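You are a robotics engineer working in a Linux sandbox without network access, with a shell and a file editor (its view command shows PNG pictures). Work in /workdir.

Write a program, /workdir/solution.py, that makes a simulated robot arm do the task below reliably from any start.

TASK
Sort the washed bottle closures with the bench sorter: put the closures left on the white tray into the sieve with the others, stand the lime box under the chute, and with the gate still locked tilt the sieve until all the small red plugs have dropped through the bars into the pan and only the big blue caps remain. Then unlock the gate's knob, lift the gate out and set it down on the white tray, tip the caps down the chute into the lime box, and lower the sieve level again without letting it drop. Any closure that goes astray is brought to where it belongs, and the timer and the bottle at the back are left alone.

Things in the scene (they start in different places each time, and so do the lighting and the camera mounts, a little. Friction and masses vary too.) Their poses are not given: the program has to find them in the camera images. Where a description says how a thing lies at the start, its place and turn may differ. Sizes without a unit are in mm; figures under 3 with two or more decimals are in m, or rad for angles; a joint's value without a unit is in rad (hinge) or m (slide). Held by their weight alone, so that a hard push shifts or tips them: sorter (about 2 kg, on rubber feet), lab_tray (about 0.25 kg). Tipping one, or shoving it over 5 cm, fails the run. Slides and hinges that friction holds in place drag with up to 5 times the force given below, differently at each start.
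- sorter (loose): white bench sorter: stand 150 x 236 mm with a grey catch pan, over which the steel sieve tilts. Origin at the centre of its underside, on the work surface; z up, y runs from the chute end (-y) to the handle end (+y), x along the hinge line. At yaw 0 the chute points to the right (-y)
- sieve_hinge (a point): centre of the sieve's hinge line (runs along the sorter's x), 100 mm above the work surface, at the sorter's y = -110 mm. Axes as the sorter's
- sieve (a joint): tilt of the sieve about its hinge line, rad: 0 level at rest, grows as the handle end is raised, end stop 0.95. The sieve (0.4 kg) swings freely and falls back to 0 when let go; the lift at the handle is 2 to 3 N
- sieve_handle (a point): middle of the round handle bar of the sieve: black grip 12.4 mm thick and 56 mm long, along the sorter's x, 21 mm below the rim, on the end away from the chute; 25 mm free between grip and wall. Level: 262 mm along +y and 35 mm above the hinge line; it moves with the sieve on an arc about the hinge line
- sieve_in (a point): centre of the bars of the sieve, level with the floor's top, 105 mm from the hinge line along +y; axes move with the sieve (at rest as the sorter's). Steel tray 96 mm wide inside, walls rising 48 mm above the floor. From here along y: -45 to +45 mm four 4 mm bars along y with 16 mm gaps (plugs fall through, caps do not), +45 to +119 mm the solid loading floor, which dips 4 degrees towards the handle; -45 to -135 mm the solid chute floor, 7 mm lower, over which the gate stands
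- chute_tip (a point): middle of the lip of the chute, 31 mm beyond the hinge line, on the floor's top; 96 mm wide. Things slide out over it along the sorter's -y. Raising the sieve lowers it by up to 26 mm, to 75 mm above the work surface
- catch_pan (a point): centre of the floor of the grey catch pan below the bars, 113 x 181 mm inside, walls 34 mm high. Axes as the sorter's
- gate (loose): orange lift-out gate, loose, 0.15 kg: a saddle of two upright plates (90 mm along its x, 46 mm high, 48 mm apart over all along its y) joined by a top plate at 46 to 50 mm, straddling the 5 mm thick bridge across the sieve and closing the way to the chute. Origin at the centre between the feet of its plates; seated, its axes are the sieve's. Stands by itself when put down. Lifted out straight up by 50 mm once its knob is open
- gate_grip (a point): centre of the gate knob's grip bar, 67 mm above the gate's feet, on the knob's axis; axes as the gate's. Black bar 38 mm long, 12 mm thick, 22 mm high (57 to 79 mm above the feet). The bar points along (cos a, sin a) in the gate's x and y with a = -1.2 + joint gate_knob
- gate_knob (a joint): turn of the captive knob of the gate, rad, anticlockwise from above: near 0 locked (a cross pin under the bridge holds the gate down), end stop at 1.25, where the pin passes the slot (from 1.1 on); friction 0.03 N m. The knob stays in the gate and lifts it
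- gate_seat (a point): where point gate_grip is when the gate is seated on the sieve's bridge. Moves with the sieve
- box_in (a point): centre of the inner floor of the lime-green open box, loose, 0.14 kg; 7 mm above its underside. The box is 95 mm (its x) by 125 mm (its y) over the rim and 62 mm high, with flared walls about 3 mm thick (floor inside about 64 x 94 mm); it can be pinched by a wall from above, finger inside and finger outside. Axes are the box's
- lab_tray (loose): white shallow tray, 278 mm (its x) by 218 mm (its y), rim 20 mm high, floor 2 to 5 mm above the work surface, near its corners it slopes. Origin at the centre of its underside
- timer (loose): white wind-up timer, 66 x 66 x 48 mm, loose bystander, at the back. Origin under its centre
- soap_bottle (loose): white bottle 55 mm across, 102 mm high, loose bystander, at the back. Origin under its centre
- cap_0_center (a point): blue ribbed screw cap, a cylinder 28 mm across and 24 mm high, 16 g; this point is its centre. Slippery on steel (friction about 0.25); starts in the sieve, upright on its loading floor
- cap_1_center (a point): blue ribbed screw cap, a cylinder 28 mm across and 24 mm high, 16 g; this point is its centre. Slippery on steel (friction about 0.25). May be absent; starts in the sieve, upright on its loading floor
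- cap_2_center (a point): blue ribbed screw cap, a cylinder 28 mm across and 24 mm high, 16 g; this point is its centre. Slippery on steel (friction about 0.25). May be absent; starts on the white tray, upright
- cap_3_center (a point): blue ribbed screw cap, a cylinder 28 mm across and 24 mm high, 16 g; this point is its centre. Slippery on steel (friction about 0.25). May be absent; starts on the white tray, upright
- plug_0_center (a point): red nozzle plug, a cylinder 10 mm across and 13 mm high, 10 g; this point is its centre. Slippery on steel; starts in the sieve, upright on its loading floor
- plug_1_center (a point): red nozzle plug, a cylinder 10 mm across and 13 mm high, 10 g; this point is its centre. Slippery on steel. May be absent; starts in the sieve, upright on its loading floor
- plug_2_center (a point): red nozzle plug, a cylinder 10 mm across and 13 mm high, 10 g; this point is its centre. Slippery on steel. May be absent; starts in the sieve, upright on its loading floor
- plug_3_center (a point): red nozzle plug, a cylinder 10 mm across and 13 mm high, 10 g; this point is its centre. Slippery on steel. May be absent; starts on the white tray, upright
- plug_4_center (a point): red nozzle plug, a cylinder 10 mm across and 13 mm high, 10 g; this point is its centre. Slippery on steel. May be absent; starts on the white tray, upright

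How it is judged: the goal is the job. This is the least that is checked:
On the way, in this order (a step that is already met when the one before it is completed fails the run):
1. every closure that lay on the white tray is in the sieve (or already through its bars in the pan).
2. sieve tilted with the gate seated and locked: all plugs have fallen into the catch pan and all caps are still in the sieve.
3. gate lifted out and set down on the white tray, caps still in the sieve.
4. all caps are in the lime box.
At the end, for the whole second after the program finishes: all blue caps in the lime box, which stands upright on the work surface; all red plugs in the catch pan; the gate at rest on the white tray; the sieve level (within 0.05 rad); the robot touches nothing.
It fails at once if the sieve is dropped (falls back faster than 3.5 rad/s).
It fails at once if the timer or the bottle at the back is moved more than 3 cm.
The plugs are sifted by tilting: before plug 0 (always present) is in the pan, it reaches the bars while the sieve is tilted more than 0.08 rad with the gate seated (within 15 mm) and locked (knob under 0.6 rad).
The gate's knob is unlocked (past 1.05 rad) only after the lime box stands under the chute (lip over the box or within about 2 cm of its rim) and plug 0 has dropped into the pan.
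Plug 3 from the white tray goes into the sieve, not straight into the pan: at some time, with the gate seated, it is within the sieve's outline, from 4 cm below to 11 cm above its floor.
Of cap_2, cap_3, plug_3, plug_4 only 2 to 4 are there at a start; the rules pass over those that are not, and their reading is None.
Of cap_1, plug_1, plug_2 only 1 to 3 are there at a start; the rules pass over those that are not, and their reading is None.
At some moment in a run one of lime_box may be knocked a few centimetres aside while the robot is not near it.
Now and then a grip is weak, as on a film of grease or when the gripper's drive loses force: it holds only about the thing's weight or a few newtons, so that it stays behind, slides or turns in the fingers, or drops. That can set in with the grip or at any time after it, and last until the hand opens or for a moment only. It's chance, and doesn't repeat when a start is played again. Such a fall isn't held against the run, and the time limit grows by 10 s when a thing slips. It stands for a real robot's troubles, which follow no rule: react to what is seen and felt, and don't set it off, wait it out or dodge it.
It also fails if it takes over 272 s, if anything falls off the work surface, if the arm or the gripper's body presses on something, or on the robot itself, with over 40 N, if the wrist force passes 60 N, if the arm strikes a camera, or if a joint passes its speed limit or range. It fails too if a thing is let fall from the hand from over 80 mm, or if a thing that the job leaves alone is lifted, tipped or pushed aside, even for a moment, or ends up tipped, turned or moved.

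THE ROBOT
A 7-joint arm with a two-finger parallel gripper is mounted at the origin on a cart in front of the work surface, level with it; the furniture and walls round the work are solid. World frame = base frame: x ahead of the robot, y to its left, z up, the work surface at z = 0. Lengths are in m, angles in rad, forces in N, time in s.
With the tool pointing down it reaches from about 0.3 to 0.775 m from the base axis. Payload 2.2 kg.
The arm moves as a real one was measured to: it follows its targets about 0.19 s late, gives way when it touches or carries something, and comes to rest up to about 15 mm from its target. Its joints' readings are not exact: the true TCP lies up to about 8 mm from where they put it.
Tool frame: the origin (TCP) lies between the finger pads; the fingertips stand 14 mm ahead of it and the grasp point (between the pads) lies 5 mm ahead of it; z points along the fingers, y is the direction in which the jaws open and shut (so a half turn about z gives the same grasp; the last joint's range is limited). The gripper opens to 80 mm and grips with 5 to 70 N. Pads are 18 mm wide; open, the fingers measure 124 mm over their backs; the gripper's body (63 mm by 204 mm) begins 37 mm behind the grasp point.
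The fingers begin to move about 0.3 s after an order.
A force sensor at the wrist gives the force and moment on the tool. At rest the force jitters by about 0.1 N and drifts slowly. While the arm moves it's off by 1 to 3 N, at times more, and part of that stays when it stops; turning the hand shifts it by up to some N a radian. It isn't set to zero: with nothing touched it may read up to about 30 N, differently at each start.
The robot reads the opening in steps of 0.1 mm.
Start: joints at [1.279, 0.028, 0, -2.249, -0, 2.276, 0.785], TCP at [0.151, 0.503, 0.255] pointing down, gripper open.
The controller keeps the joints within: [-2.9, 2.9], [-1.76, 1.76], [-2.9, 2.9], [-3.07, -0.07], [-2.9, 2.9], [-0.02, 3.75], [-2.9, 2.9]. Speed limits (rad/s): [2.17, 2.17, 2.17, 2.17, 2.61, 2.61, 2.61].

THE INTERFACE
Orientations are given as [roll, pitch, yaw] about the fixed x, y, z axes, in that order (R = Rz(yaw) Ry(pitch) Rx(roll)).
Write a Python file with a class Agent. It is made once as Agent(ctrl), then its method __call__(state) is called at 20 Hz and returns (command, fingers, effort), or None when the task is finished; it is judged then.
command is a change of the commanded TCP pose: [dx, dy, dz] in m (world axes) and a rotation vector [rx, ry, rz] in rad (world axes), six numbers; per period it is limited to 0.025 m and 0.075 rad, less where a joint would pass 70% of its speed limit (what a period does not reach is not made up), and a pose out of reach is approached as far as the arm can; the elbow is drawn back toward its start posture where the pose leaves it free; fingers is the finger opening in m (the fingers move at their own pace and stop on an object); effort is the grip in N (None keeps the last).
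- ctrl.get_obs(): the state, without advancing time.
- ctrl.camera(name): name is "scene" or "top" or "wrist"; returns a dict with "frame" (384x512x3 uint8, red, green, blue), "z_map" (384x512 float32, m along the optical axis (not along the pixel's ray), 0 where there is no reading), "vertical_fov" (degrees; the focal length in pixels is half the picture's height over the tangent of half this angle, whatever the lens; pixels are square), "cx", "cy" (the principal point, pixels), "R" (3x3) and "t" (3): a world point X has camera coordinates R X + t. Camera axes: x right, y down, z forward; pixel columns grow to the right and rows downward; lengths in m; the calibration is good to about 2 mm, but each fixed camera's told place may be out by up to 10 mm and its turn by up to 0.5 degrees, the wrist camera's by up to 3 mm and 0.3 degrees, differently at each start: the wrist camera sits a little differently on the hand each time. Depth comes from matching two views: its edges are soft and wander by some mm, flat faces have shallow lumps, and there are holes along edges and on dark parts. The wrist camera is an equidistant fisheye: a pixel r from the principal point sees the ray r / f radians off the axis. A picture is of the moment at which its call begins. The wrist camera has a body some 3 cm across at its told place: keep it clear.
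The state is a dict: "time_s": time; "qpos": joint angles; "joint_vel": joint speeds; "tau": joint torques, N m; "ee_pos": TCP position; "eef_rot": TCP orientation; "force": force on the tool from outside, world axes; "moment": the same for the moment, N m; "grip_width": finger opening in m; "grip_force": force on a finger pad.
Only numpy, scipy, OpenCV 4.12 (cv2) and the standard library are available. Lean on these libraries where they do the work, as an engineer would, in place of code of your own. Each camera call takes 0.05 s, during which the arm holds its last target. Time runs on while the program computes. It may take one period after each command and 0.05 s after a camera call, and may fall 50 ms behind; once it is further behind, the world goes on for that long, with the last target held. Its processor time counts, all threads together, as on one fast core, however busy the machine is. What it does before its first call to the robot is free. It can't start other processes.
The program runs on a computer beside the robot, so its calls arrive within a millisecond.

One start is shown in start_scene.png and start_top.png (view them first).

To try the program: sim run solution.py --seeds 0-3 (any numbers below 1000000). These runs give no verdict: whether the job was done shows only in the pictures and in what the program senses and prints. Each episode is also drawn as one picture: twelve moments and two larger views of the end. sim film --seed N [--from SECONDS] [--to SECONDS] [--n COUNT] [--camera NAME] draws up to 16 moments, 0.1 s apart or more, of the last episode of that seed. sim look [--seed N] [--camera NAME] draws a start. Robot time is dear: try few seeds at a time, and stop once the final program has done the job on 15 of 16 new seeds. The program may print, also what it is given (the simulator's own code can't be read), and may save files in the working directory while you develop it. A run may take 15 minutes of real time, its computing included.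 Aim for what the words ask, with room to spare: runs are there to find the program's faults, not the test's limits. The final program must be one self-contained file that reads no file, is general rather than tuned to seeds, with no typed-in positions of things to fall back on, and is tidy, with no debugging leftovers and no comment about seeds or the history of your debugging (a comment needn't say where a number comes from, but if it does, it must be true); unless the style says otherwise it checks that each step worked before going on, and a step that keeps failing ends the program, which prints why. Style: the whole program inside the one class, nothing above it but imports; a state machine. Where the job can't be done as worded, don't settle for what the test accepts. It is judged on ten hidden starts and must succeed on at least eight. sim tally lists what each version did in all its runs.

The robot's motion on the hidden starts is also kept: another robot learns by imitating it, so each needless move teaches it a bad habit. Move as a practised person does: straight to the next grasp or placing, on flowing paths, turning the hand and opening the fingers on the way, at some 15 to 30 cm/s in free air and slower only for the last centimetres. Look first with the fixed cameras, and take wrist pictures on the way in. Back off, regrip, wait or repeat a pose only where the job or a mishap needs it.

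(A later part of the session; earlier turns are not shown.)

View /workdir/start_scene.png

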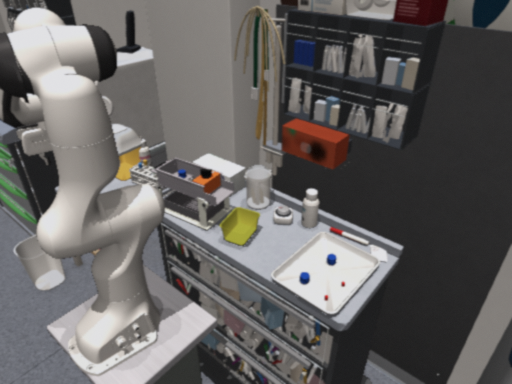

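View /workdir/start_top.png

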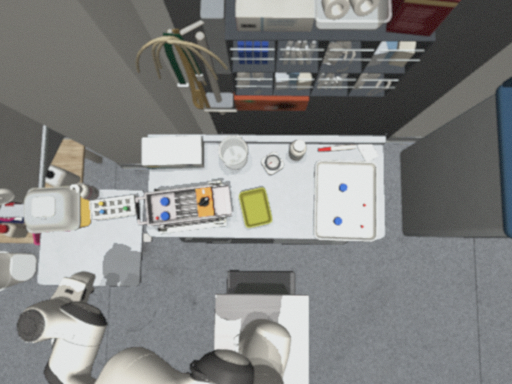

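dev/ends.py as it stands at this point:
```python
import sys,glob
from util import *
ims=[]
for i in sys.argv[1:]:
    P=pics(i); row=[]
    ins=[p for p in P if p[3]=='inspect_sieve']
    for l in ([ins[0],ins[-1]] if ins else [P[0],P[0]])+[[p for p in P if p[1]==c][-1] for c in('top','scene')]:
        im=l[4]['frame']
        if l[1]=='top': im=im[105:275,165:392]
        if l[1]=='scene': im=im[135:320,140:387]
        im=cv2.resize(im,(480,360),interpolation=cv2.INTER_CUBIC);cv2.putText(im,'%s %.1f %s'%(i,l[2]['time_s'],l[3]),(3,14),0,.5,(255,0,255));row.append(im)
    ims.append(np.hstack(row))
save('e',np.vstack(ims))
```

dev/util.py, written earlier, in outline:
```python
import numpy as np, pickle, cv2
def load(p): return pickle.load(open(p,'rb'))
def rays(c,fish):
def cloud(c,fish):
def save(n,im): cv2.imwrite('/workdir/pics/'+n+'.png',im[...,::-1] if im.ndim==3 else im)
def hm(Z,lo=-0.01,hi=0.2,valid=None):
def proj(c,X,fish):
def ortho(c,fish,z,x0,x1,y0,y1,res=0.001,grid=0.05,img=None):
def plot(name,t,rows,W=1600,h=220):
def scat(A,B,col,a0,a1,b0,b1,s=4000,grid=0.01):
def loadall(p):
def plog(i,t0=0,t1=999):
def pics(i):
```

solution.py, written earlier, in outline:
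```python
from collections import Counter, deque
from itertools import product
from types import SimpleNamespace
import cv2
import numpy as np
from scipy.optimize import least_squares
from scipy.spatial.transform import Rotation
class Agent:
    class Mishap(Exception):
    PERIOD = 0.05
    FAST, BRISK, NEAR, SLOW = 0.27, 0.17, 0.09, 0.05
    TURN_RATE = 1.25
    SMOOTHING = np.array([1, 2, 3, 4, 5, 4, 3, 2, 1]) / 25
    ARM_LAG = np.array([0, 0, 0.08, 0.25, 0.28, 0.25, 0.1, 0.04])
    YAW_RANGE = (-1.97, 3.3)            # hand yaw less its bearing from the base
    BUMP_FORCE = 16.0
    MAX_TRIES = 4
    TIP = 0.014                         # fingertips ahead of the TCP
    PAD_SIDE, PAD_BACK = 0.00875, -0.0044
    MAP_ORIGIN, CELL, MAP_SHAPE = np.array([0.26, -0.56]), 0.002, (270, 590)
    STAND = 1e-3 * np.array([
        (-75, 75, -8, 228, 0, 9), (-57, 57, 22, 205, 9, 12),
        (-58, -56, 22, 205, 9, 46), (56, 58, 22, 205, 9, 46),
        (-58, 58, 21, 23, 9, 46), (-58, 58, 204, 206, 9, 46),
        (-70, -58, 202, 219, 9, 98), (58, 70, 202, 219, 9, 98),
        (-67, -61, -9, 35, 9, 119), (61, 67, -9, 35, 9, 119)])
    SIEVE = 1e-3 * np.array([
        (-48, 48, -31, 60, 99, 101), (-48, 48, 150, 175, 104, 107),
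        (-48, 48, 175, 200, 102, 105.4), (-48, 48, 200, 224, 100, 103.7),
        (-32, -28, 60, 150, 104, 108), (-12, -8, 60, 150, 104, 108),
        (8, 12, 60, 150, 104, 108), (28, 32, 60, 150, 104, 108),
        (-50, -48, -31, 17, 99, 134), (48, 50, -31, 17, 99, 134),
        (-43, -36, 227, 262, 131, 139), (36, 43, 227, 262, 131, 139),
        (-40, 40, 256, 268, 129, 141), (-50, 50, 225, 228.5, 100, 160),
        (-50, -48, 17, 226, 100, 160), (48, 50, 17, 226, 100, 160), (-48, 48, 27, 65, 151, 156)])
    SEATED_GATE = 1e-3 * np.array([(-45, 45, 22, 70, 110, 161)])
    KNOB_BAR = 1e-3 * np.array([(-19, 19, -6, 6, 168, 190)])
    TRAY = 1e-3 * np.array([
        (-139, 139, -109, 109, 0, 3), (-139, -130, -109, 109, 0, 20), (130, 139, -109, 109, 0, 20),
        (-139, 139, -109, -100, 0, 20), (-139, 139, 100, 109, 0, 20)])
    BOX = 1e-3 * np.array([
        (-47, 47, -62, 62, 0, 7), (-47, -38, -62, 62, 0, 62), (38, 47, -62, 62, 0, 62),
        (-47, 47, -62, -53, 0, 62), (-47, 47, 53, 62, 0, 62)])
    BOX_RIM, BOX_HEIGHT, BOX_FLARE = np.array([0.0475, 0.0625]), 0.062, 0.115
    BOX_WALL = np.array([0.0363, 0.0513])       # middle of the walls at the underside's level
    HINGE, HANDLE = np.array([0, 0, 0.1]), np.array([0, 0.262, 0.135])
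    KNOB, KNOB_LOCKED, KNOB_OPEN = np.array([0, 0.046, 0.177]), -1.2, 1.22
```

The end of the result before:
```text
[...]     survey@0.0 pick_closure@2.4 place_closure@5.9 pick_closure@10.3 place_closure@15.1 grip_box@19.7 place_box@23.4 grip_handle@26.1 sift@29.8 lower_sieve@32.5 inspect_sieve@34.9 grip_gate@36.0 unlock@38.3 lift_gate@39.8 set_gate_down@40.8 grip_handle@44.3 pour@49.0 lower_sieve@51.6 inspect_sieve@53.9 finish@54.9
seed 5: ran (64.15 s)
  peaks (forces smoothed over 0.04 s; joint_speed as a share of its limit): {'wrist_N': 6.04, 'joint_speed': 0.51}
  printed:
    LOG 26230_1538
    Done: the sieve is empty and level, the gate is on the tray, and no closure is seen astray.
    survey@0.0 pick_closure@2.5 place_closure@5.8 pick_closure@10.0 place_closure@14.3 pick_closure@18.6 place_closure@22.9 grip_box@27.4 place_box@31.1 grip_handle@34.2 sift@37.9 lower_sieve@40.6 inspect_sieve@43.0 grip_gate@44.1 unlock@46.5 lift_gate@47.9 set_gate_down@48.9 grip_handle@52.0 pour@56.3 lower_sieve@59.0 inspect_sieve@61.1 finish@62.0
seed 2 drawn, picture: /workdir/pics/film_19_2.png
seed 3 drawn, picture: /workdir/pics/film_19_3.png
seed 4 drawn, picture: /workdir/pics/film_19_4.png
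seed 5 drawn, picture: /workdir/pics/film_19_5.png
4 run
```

```bash
cd /workdir/dev; python3 ends.py 26230_1532 26230_1534 26230_1533 26230_1538; python3 -c "
from util import *
plog('26230_1534',53);sheet('26230_1532',t0=34,sc=.9,n=16)"; sim film --seed 3 --from 69 --to 73 --n 12
```

View /workdir/pics/e.png

View /workdir/pics/p.png

View /workdir/pics/w.png

```text
picture: /workdir/dev/pics/part_0_3.png
```

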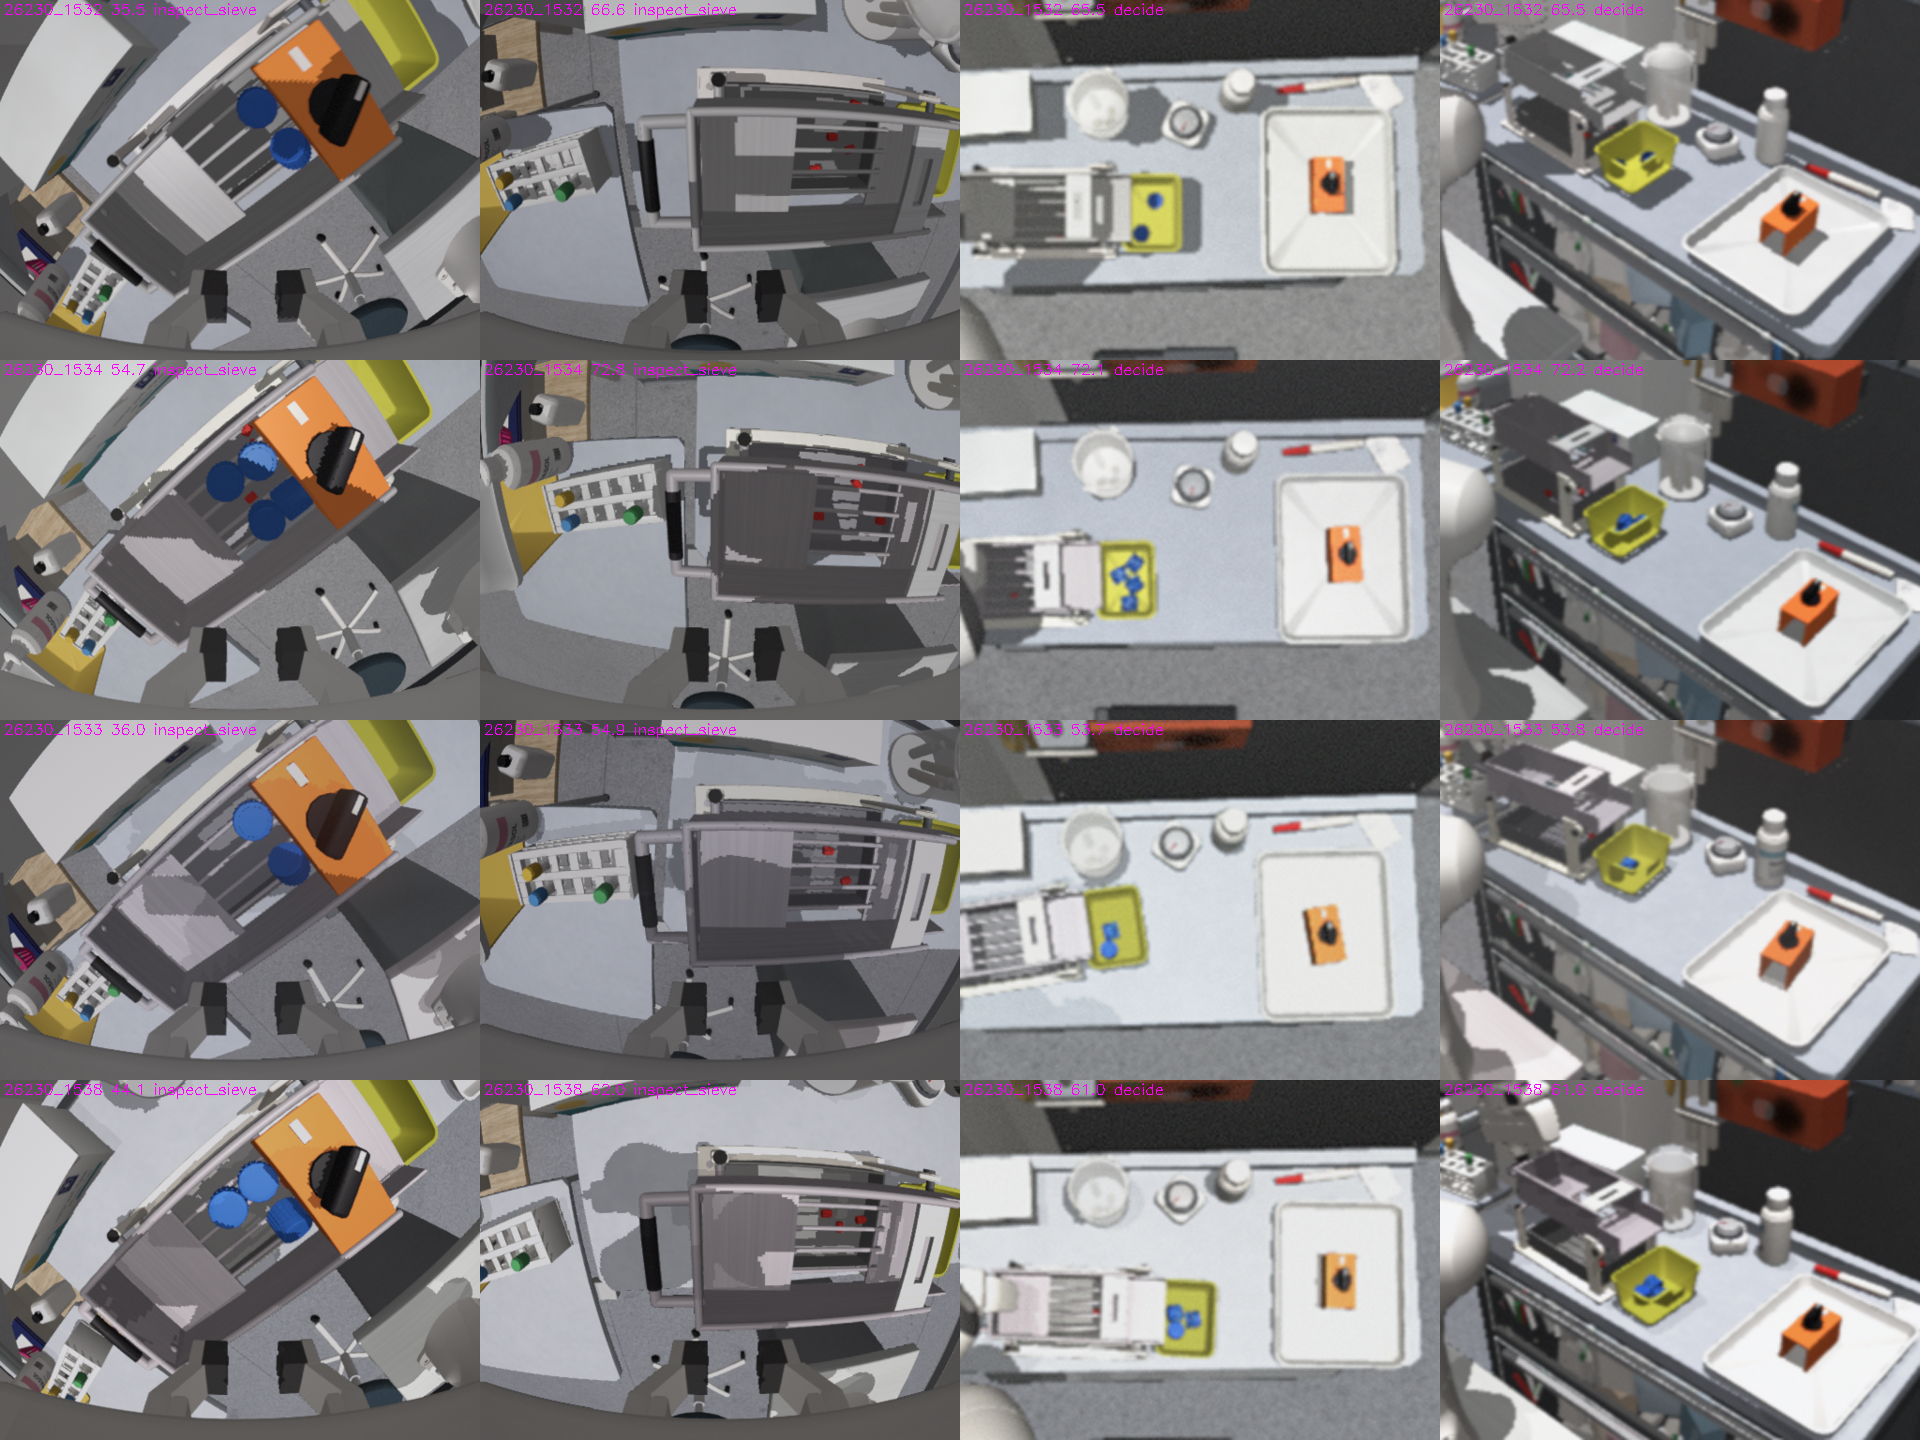

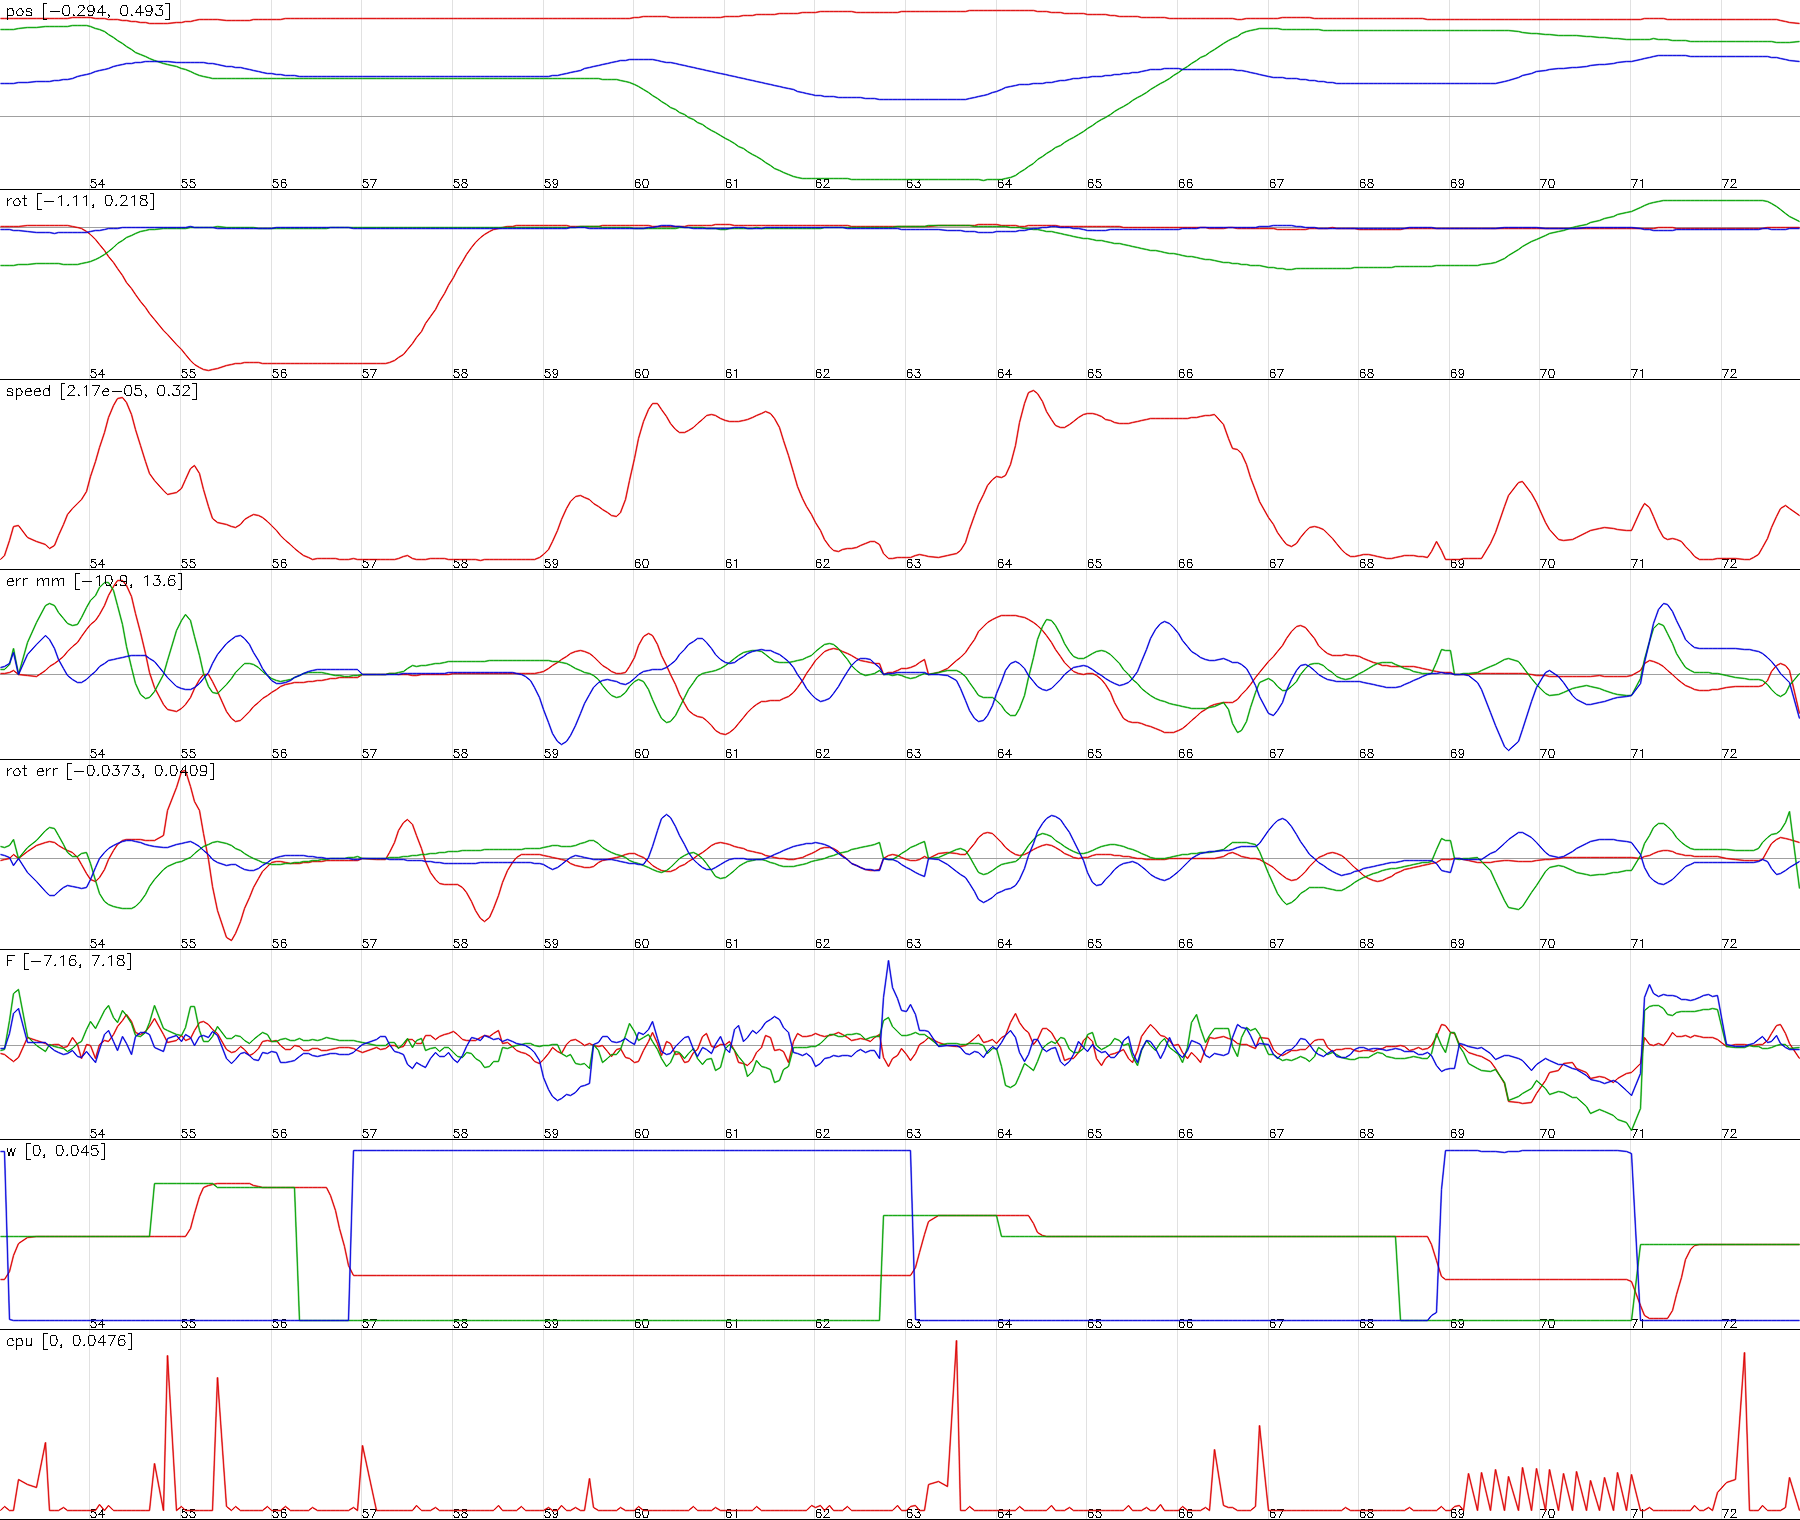

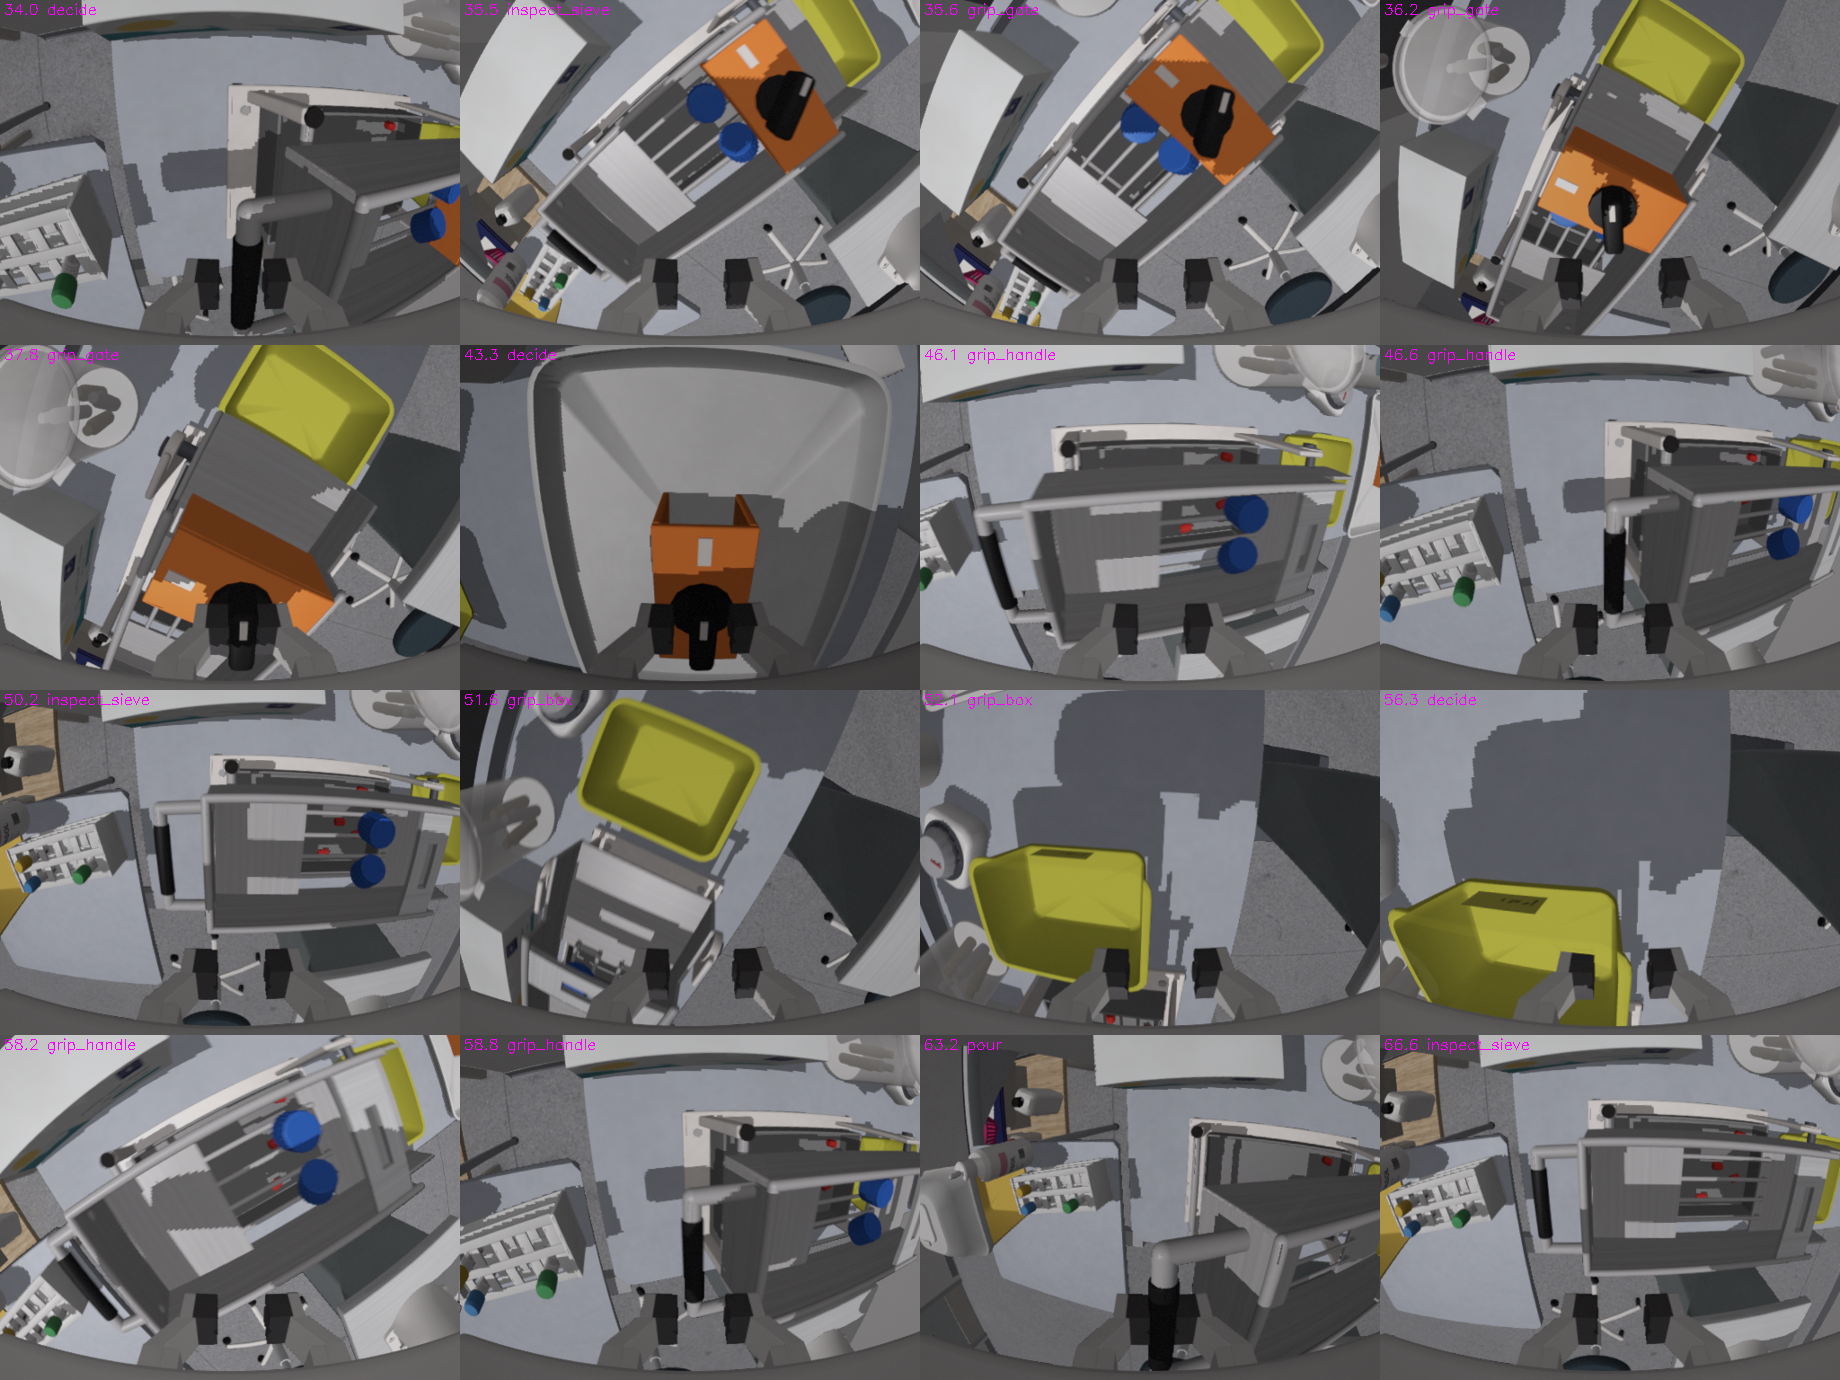

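```bash
cd /workdir/dev; cat > replay.py <<'E'
import sys; sys.path.insert(0,'/workdir')
from util import *
from solution import Agent
np.set_printoptions(precision=3,suppress=True,linewidth=220)
class C:
    def camera(s,n): return s.d
def views(i,pred):
    for p in pics(i):
        if not pred(p) or p[5]['sorter'] is None: continue
        c=C();c.d=p[4];a=Agent(c);a.sense(p[2])
        for k,v in p[5].items(): setattr(a,k,v)
        yield p,a,a.look(p[1])
E
python3 - <<'E'
from replay import *
ids=['26230_1532','26230_1534','26230_1533','26230_1538']
for i in ids:
    print(i)
    for l in loadall(f'../data/log_{i}.pkl')[::6]:
        if l['name'] in('pour',) or (l['name'] in('sift','lower_sieve') and i==ids[1]): print('  %.1f'%l['st']['time_s'],l['name'],'bias',(l['bias'][:3]*1e3).round(1),l['bias'][3:],'err',((l['hand']-l['plan'])[:3]*1e3).round(1),'F',l['F'].round(1),'w %.1f %.1f'%(l['st']['grip_width']*1e3,l['st']['grip_force']))
for i in ids:
  for p,a,v in views(i,lambda p:p[1]=='wrist' and p[3] in('inspect_sieve','grip_handle','grip_gate','sift')):
    n,l,st,_=cv2.connectedComponentsWithStats(v.plug.astype(np.uint8));o=[]
    for k in range(1,n):
        P=v.xyz[(l==k)&v.valid]
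        if st[k,4]<20 or len(P)<.3*st[k,4]: continue
        m=np.median(P,0);L=a.to_local(a.sorter,P);size=st[k,4]*(np.linalg.norm(m-v.eye)/v.focal)**2*1e6
        if np.percentile(L[:,2],90)>.06 and abs(np.median(L[:,0]))<.06: o.append((st[k,4].item(),int(size),(np.percentile(L[:,2],[10,25,50,90])*1e3).astype(int).tolist()))
    if o: print(i,'%.1f'%p[2]['time_s'],p[3],o)
ims=[]
for i in ids:
  r=[]
  P=[p for p in pics(i) if p[1]=='wrist']
  for k,p in enumerate(P):
    if p[3] in('sift','pour'): r+= [p[4]['frame'][230:384,190:330],P[k+1][4]['frame'][230:384,190:330]]
  while len(r)<4: r.append(r[0]*0)
  ims.append(cv2.resize(np.hstack(r[:4]),None,fx=2,fy=2))
save('w',np.vstack(ims))
E
```

View /workdir/dev/pics/part_0_3.png

View /workdir/pics/w.png

```text
26230_1532
  60.2 pour bias [-2.  -0.4  0.6] [ 0.008  0.007 -0.014] err [-0.  0.  0.] F [-0.5  1.3  0.2] w 11.3 45.0
  60.6 pour bias [-2.1 -0.8  2.2] [ 0.009  0.013 -0.013] err [ 0.2  1.7 -8.1] F [-2.3 -0.1 -2.2] w 11.3 45.0
  61.0 pour bias [-2.2 -2.7  5.7] [ 0.009  0.026 -0.019] err [-0.1  0.9 -3.1] F [-5.1 -2.8 -1.8] w 11.3 45.0
  61.5 pour bias [-2.  -2.7  6.4] [ 0.008  0.029 -0.019] err [-0.2  1.  -3. ] F [-3.3 -4.6 -1.9] w 11.3 45.0
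  62.0 pour bias [-1.8 -3.2  8.1] [ 0.006  0.03  -0.023] err [-0.2  0.1 -1.4] F [-3.4 -5.8 -1.4] w 11.3 45.0
  62.4 pour bias [-1.7 -3.1  8.9] [ 0.005  0.03  -0.027] err [-0.1  0.1 -1.5] F [-3.2 -8.7 -2.8] w 11.3 45.0
  62.8 pour bias [-1.7 -2.9  9.8] [ 0.004  0.03  -0.03 ] err [ 0.  -0.3 -1.3] F [ -2.9 -10.1  -3.6] w 11.3 45.0
  63.1 pour bias [-1.7 -1.7  9.9] [ 0.003  0.028 -0.031] err [-0.1 -2.1  0.5] F [ -1.8 -11.   -3.8] w 11.3 45.0
26230_1534
  48.5 sift bias [-1.5  0.   1.3] [ 0.009  0.004 -0.018] err [-0.   0.2 -0.2] F [-0.6 -0.9 -0.2] w 11.0 45.0
  48.8 sift bias [-1.6 -0.6  3.4] [ 0.009  0.01  -0.014] err [ 0.1  1.6 -7.8] F [-3.  -3.6 -1.5] w 11.0 45.0
  49.1 sift bias [-1.7 -1.8  7.3] [ 0.01   0.023 -0.018] err [ 0.1  0.7 -6.7] F [-6.1 -4.8 -2.3] w 11.0 45.0
  49.4 sift bias [-1.6 -0.2  8.1] [ 0.011  0.03  -0.02 ] err [-0.3 -2.9  0.2] F [-3.6 -4.1 -1.5] w 11.0 45.0
  49.7 sift bias [-1.4  1.6  9.5] [ 0.011  0.033 -0.02 ] err [-0.2 -1.7 -3.9] F [-3.8 -5.9 -2.1] w 11.0 45.0
  50.0 sift bias [-1.3  3.3 12.4] [ 0.01   0.038 -0.026] err [-0.1 -2.5 -3.5] F [-3.8 -7.7 -4.3] w 11.0 45.0
  50.3 sift bias [-1.2  5.9 14.6] [ 0.01   0.042 -0.031] err [-0.2 -3.4 -3.1] F [-4.1 -8.5 -4.5] w 11.0 45.0
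  50.6 sift bias [-1.1  8.7 15. ] [ 0.01   0.046 -0.037] err [-0.1 -3.4 -3.9] F [ -4.2 -10.2  -5.2] w 11.0 44.8
  50.9 sift bias [-1.  11.1 15. ] [ 0.009  0.05  -0.04 ] err [-0.1 -2.9 -5. ] F [ -3.3 -11.1  -6.4] w 10.7 44.8
  51.3 lower_sieve bias [-0.9 13.3 15. ] [ 0.009  0.05  -0.04 ] err [-0.1 -2.7 -5.3] F [ 0.1 -0.1 -0.1] w 10.7 44.8
  51.6 lower_sieve bias [-0.7 15.  15. ] [ 0.007  0.048 -0.039] err [-0.6 -5.8 -0.9] F [3.3 1.8 1.4] w 10.7 44.9
  51.9 lower_sieve bias [-0.  15.  12.6] [ 0.004  0.037 -0.028] err [-1.  -5.8  4.3] F [6.4 2.6 2.4] w 10.7 45.0
  52.2 lower_sieve bias [ 0.5 15.  10.8] [-0.     0.024 -0.018] err [-0.5 -2.1  3.2] F [4.8 4.5 1. ] w 10.7 44.8
  52.5 lower_sieve bias [ 0.8 15.   9. ] [-0.002  0.011 -0.017] err [-0.1 -0.1  1.8] F [0.3 0.2 0.3] w 10.7 44.7
  52.8 lower_sieve bias [ 0.8 14.7  9. ] [-0.003  0.004 -0.018] err [0.1 0.7 0.2] F [-0.  -0.4  0.3] w 10.7 44.6
  53.1 lower_sieve bias [ 0.8 14.7  9. ] [-0.003  0.004 -0.018] err [0.2 1.3 1.5] F [-1.1  2.1  1. ] w 12.9 0.1
  69.1 pour bias [-4.9 -0.4  3. ] [ 0.007  0.02  -0.003] err [0. 0. 0.] F [ 1.   1.  -1.9] w 10.7 44.8
  69.5 pour bias [-4.9 -0.6  4.1] [ 0.008  0.021 -0.003] err [ 0.1  1.1 -5.6] F [-1.4 -2.2 -0.7] w 10.7 44.5
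  69.9 pour bias [-5.  -1.5  7.8] [ 0.009  0.032 -0.01 ] err [-0.1 -0.6 -3.9] F [-4.9 -3.7 -2.1] w 10.7 44.9
  70.4 pour bias [-4.8  0.5  8.3] [ 0.009  0.035 -0.013] err [-0.3 -2.1 -3. ] F [-1.5 -4.4 -2. ] w 10.7 44.7
  70.8 pour bias [-4.5  2.3 11.2] [ 0.008  0.04  -0.019] err [-0.3 -2.8 -3.5] F [-3.2 -6.  -3. ] w 10.7 44.9
26230_1533
  49.1 pour bias [-2.3  2.3 -1.2] [-0.004  0.013 -0.005] err [-0. -0.  0.] F [ 0.4  0.6 -0.8] w 11.3 45.0
  49.5 pour bias [-2.3  1.5  1. ] [-0.001  0.02  -0.006] err [ -0.1   3.2 -14.3] F [-1.3 -1.3 -5.8] w 11.3 45.0
  50.0 pour bias [-2.1 -0.5  4.4] [ 0.002  0.031 -0.013] err [-0.3  0.5 -2. ] F [-3.3 -0.4 -5.8] w 11.3 45.0
  50.5 pour bias [-1.8 -1.2  6.6] [ 0.003  0.032 -0.014] err [-0.5  1.7 -4.5] F [-1.9 -0.  -6.5] w 11.3 45.0
  50.9 pour bias [-1.5 -1.7  8.5] [ 0.002  0.033 -0.019] err [-0.2 -0.  -1.3] F [-2.1 -0.7 -6.7] w 11.3 45.0
  51.2 pour bias [-1.4 -1.4  9.2] [ 0.002  0.033 -0.023] err [-0.2 -0.5 -0.8] F [-1.1 -0.7 -7.3] w 11.3 45.0
  51.5 pour bias [-1.3 -0.2  8.9] [ 0.001  0.032 -0.024] err [-0.1 -1.6  0.5] F [-0.5 -1.6 -6.7] w 11.3 45.0
26230_1538
  56.4 pour bias [-0.5  1.1 -1.5] [-0.002  0.    -0.02 ] err [-0.  0. -0.] F [-1.   1.7  1.4] w 11.3 45.0
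  56.8 pour bias [-0.5  0.6  0. ] [-0.002  0.008 -0.018] err [ 0.2  1.8 -8.8] F [-2.6  0.7 -2.7] w 11.3 45.0
  57.2 pour bias [-0.7 -1.9  3.9] [ 0.002  0.021 -0.025] err [-0.1  2.  -5.5] F [-4.6 -1.4  0.4] w 11.3 45.0
  57.6 pour bias [-0.5 -2.6  5.8] [ 0.003  0.025 -0.024] err [-0.2  1.7 -4.1] F [-3.  -1.7  1.8] w 11.3 45.0
  58.1 pour bias [-0.3 -3.5  8.1] [ 0.003  0.028 -0.029] err [-0.3  0.6 -1.8] F [-3.  -3.5  4. ] w 11.3 45.0
  58.5 pour bias [-0.2 -3.5  8.8] [ 0.003  0.028 -0.032] err [-0.1 -0.1 -1. ] F [-3.2 -4.5  3.6] w 11.3 45.0
  58.8 pour bias [-0.  -2.6  8.5] [ 0.003  0.027 -0.032] err [-0.3 -1.7  1. ] F [-2.9 -5.7  3.9] w 11.3 45.0
26230_1532 27.2 grip_handle [(216, 83, [111, 115, 117, 118]), (292, 123, [110, 111, 112, 114]), (214, 87, [109, 113, 116, 118]), (211, 98, [108, 111, 115, 116])]
26230_1532 50.2 inspect_sieve [(73, 98, [14, 16, 18, 95])]
26230_1532 58.2 grip_handle [(33, 28, [22, 30, 35, 134]), (47, 44, [15, 17, 24, 85])]
26230_1532 58.8 grip_handle [(40, 58, [18, 19, 22, 66])]
26230_1534 46.4 grip_handle [(221, 94, [98, 102, 105, 106]), (775, 369, [98, 100, 101, 104]), (213, 105, [97, 100, 103, 105])]
26230_1533 27.8 grip_handle [(291, 120, [111, 113, 115, 116]), (226, 97, [110, 113, 116, 118]), (215, 105, [108, 111, 115, 117])]
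26230_1533 28.3 grip_handle [(22, 8, [113, 114, 118, 122])]
26230_1538 35.9 grip_handle [(442, 197, [109, 113, 115, 117]), (217, 108, [107, 110, 114, 116])]
```

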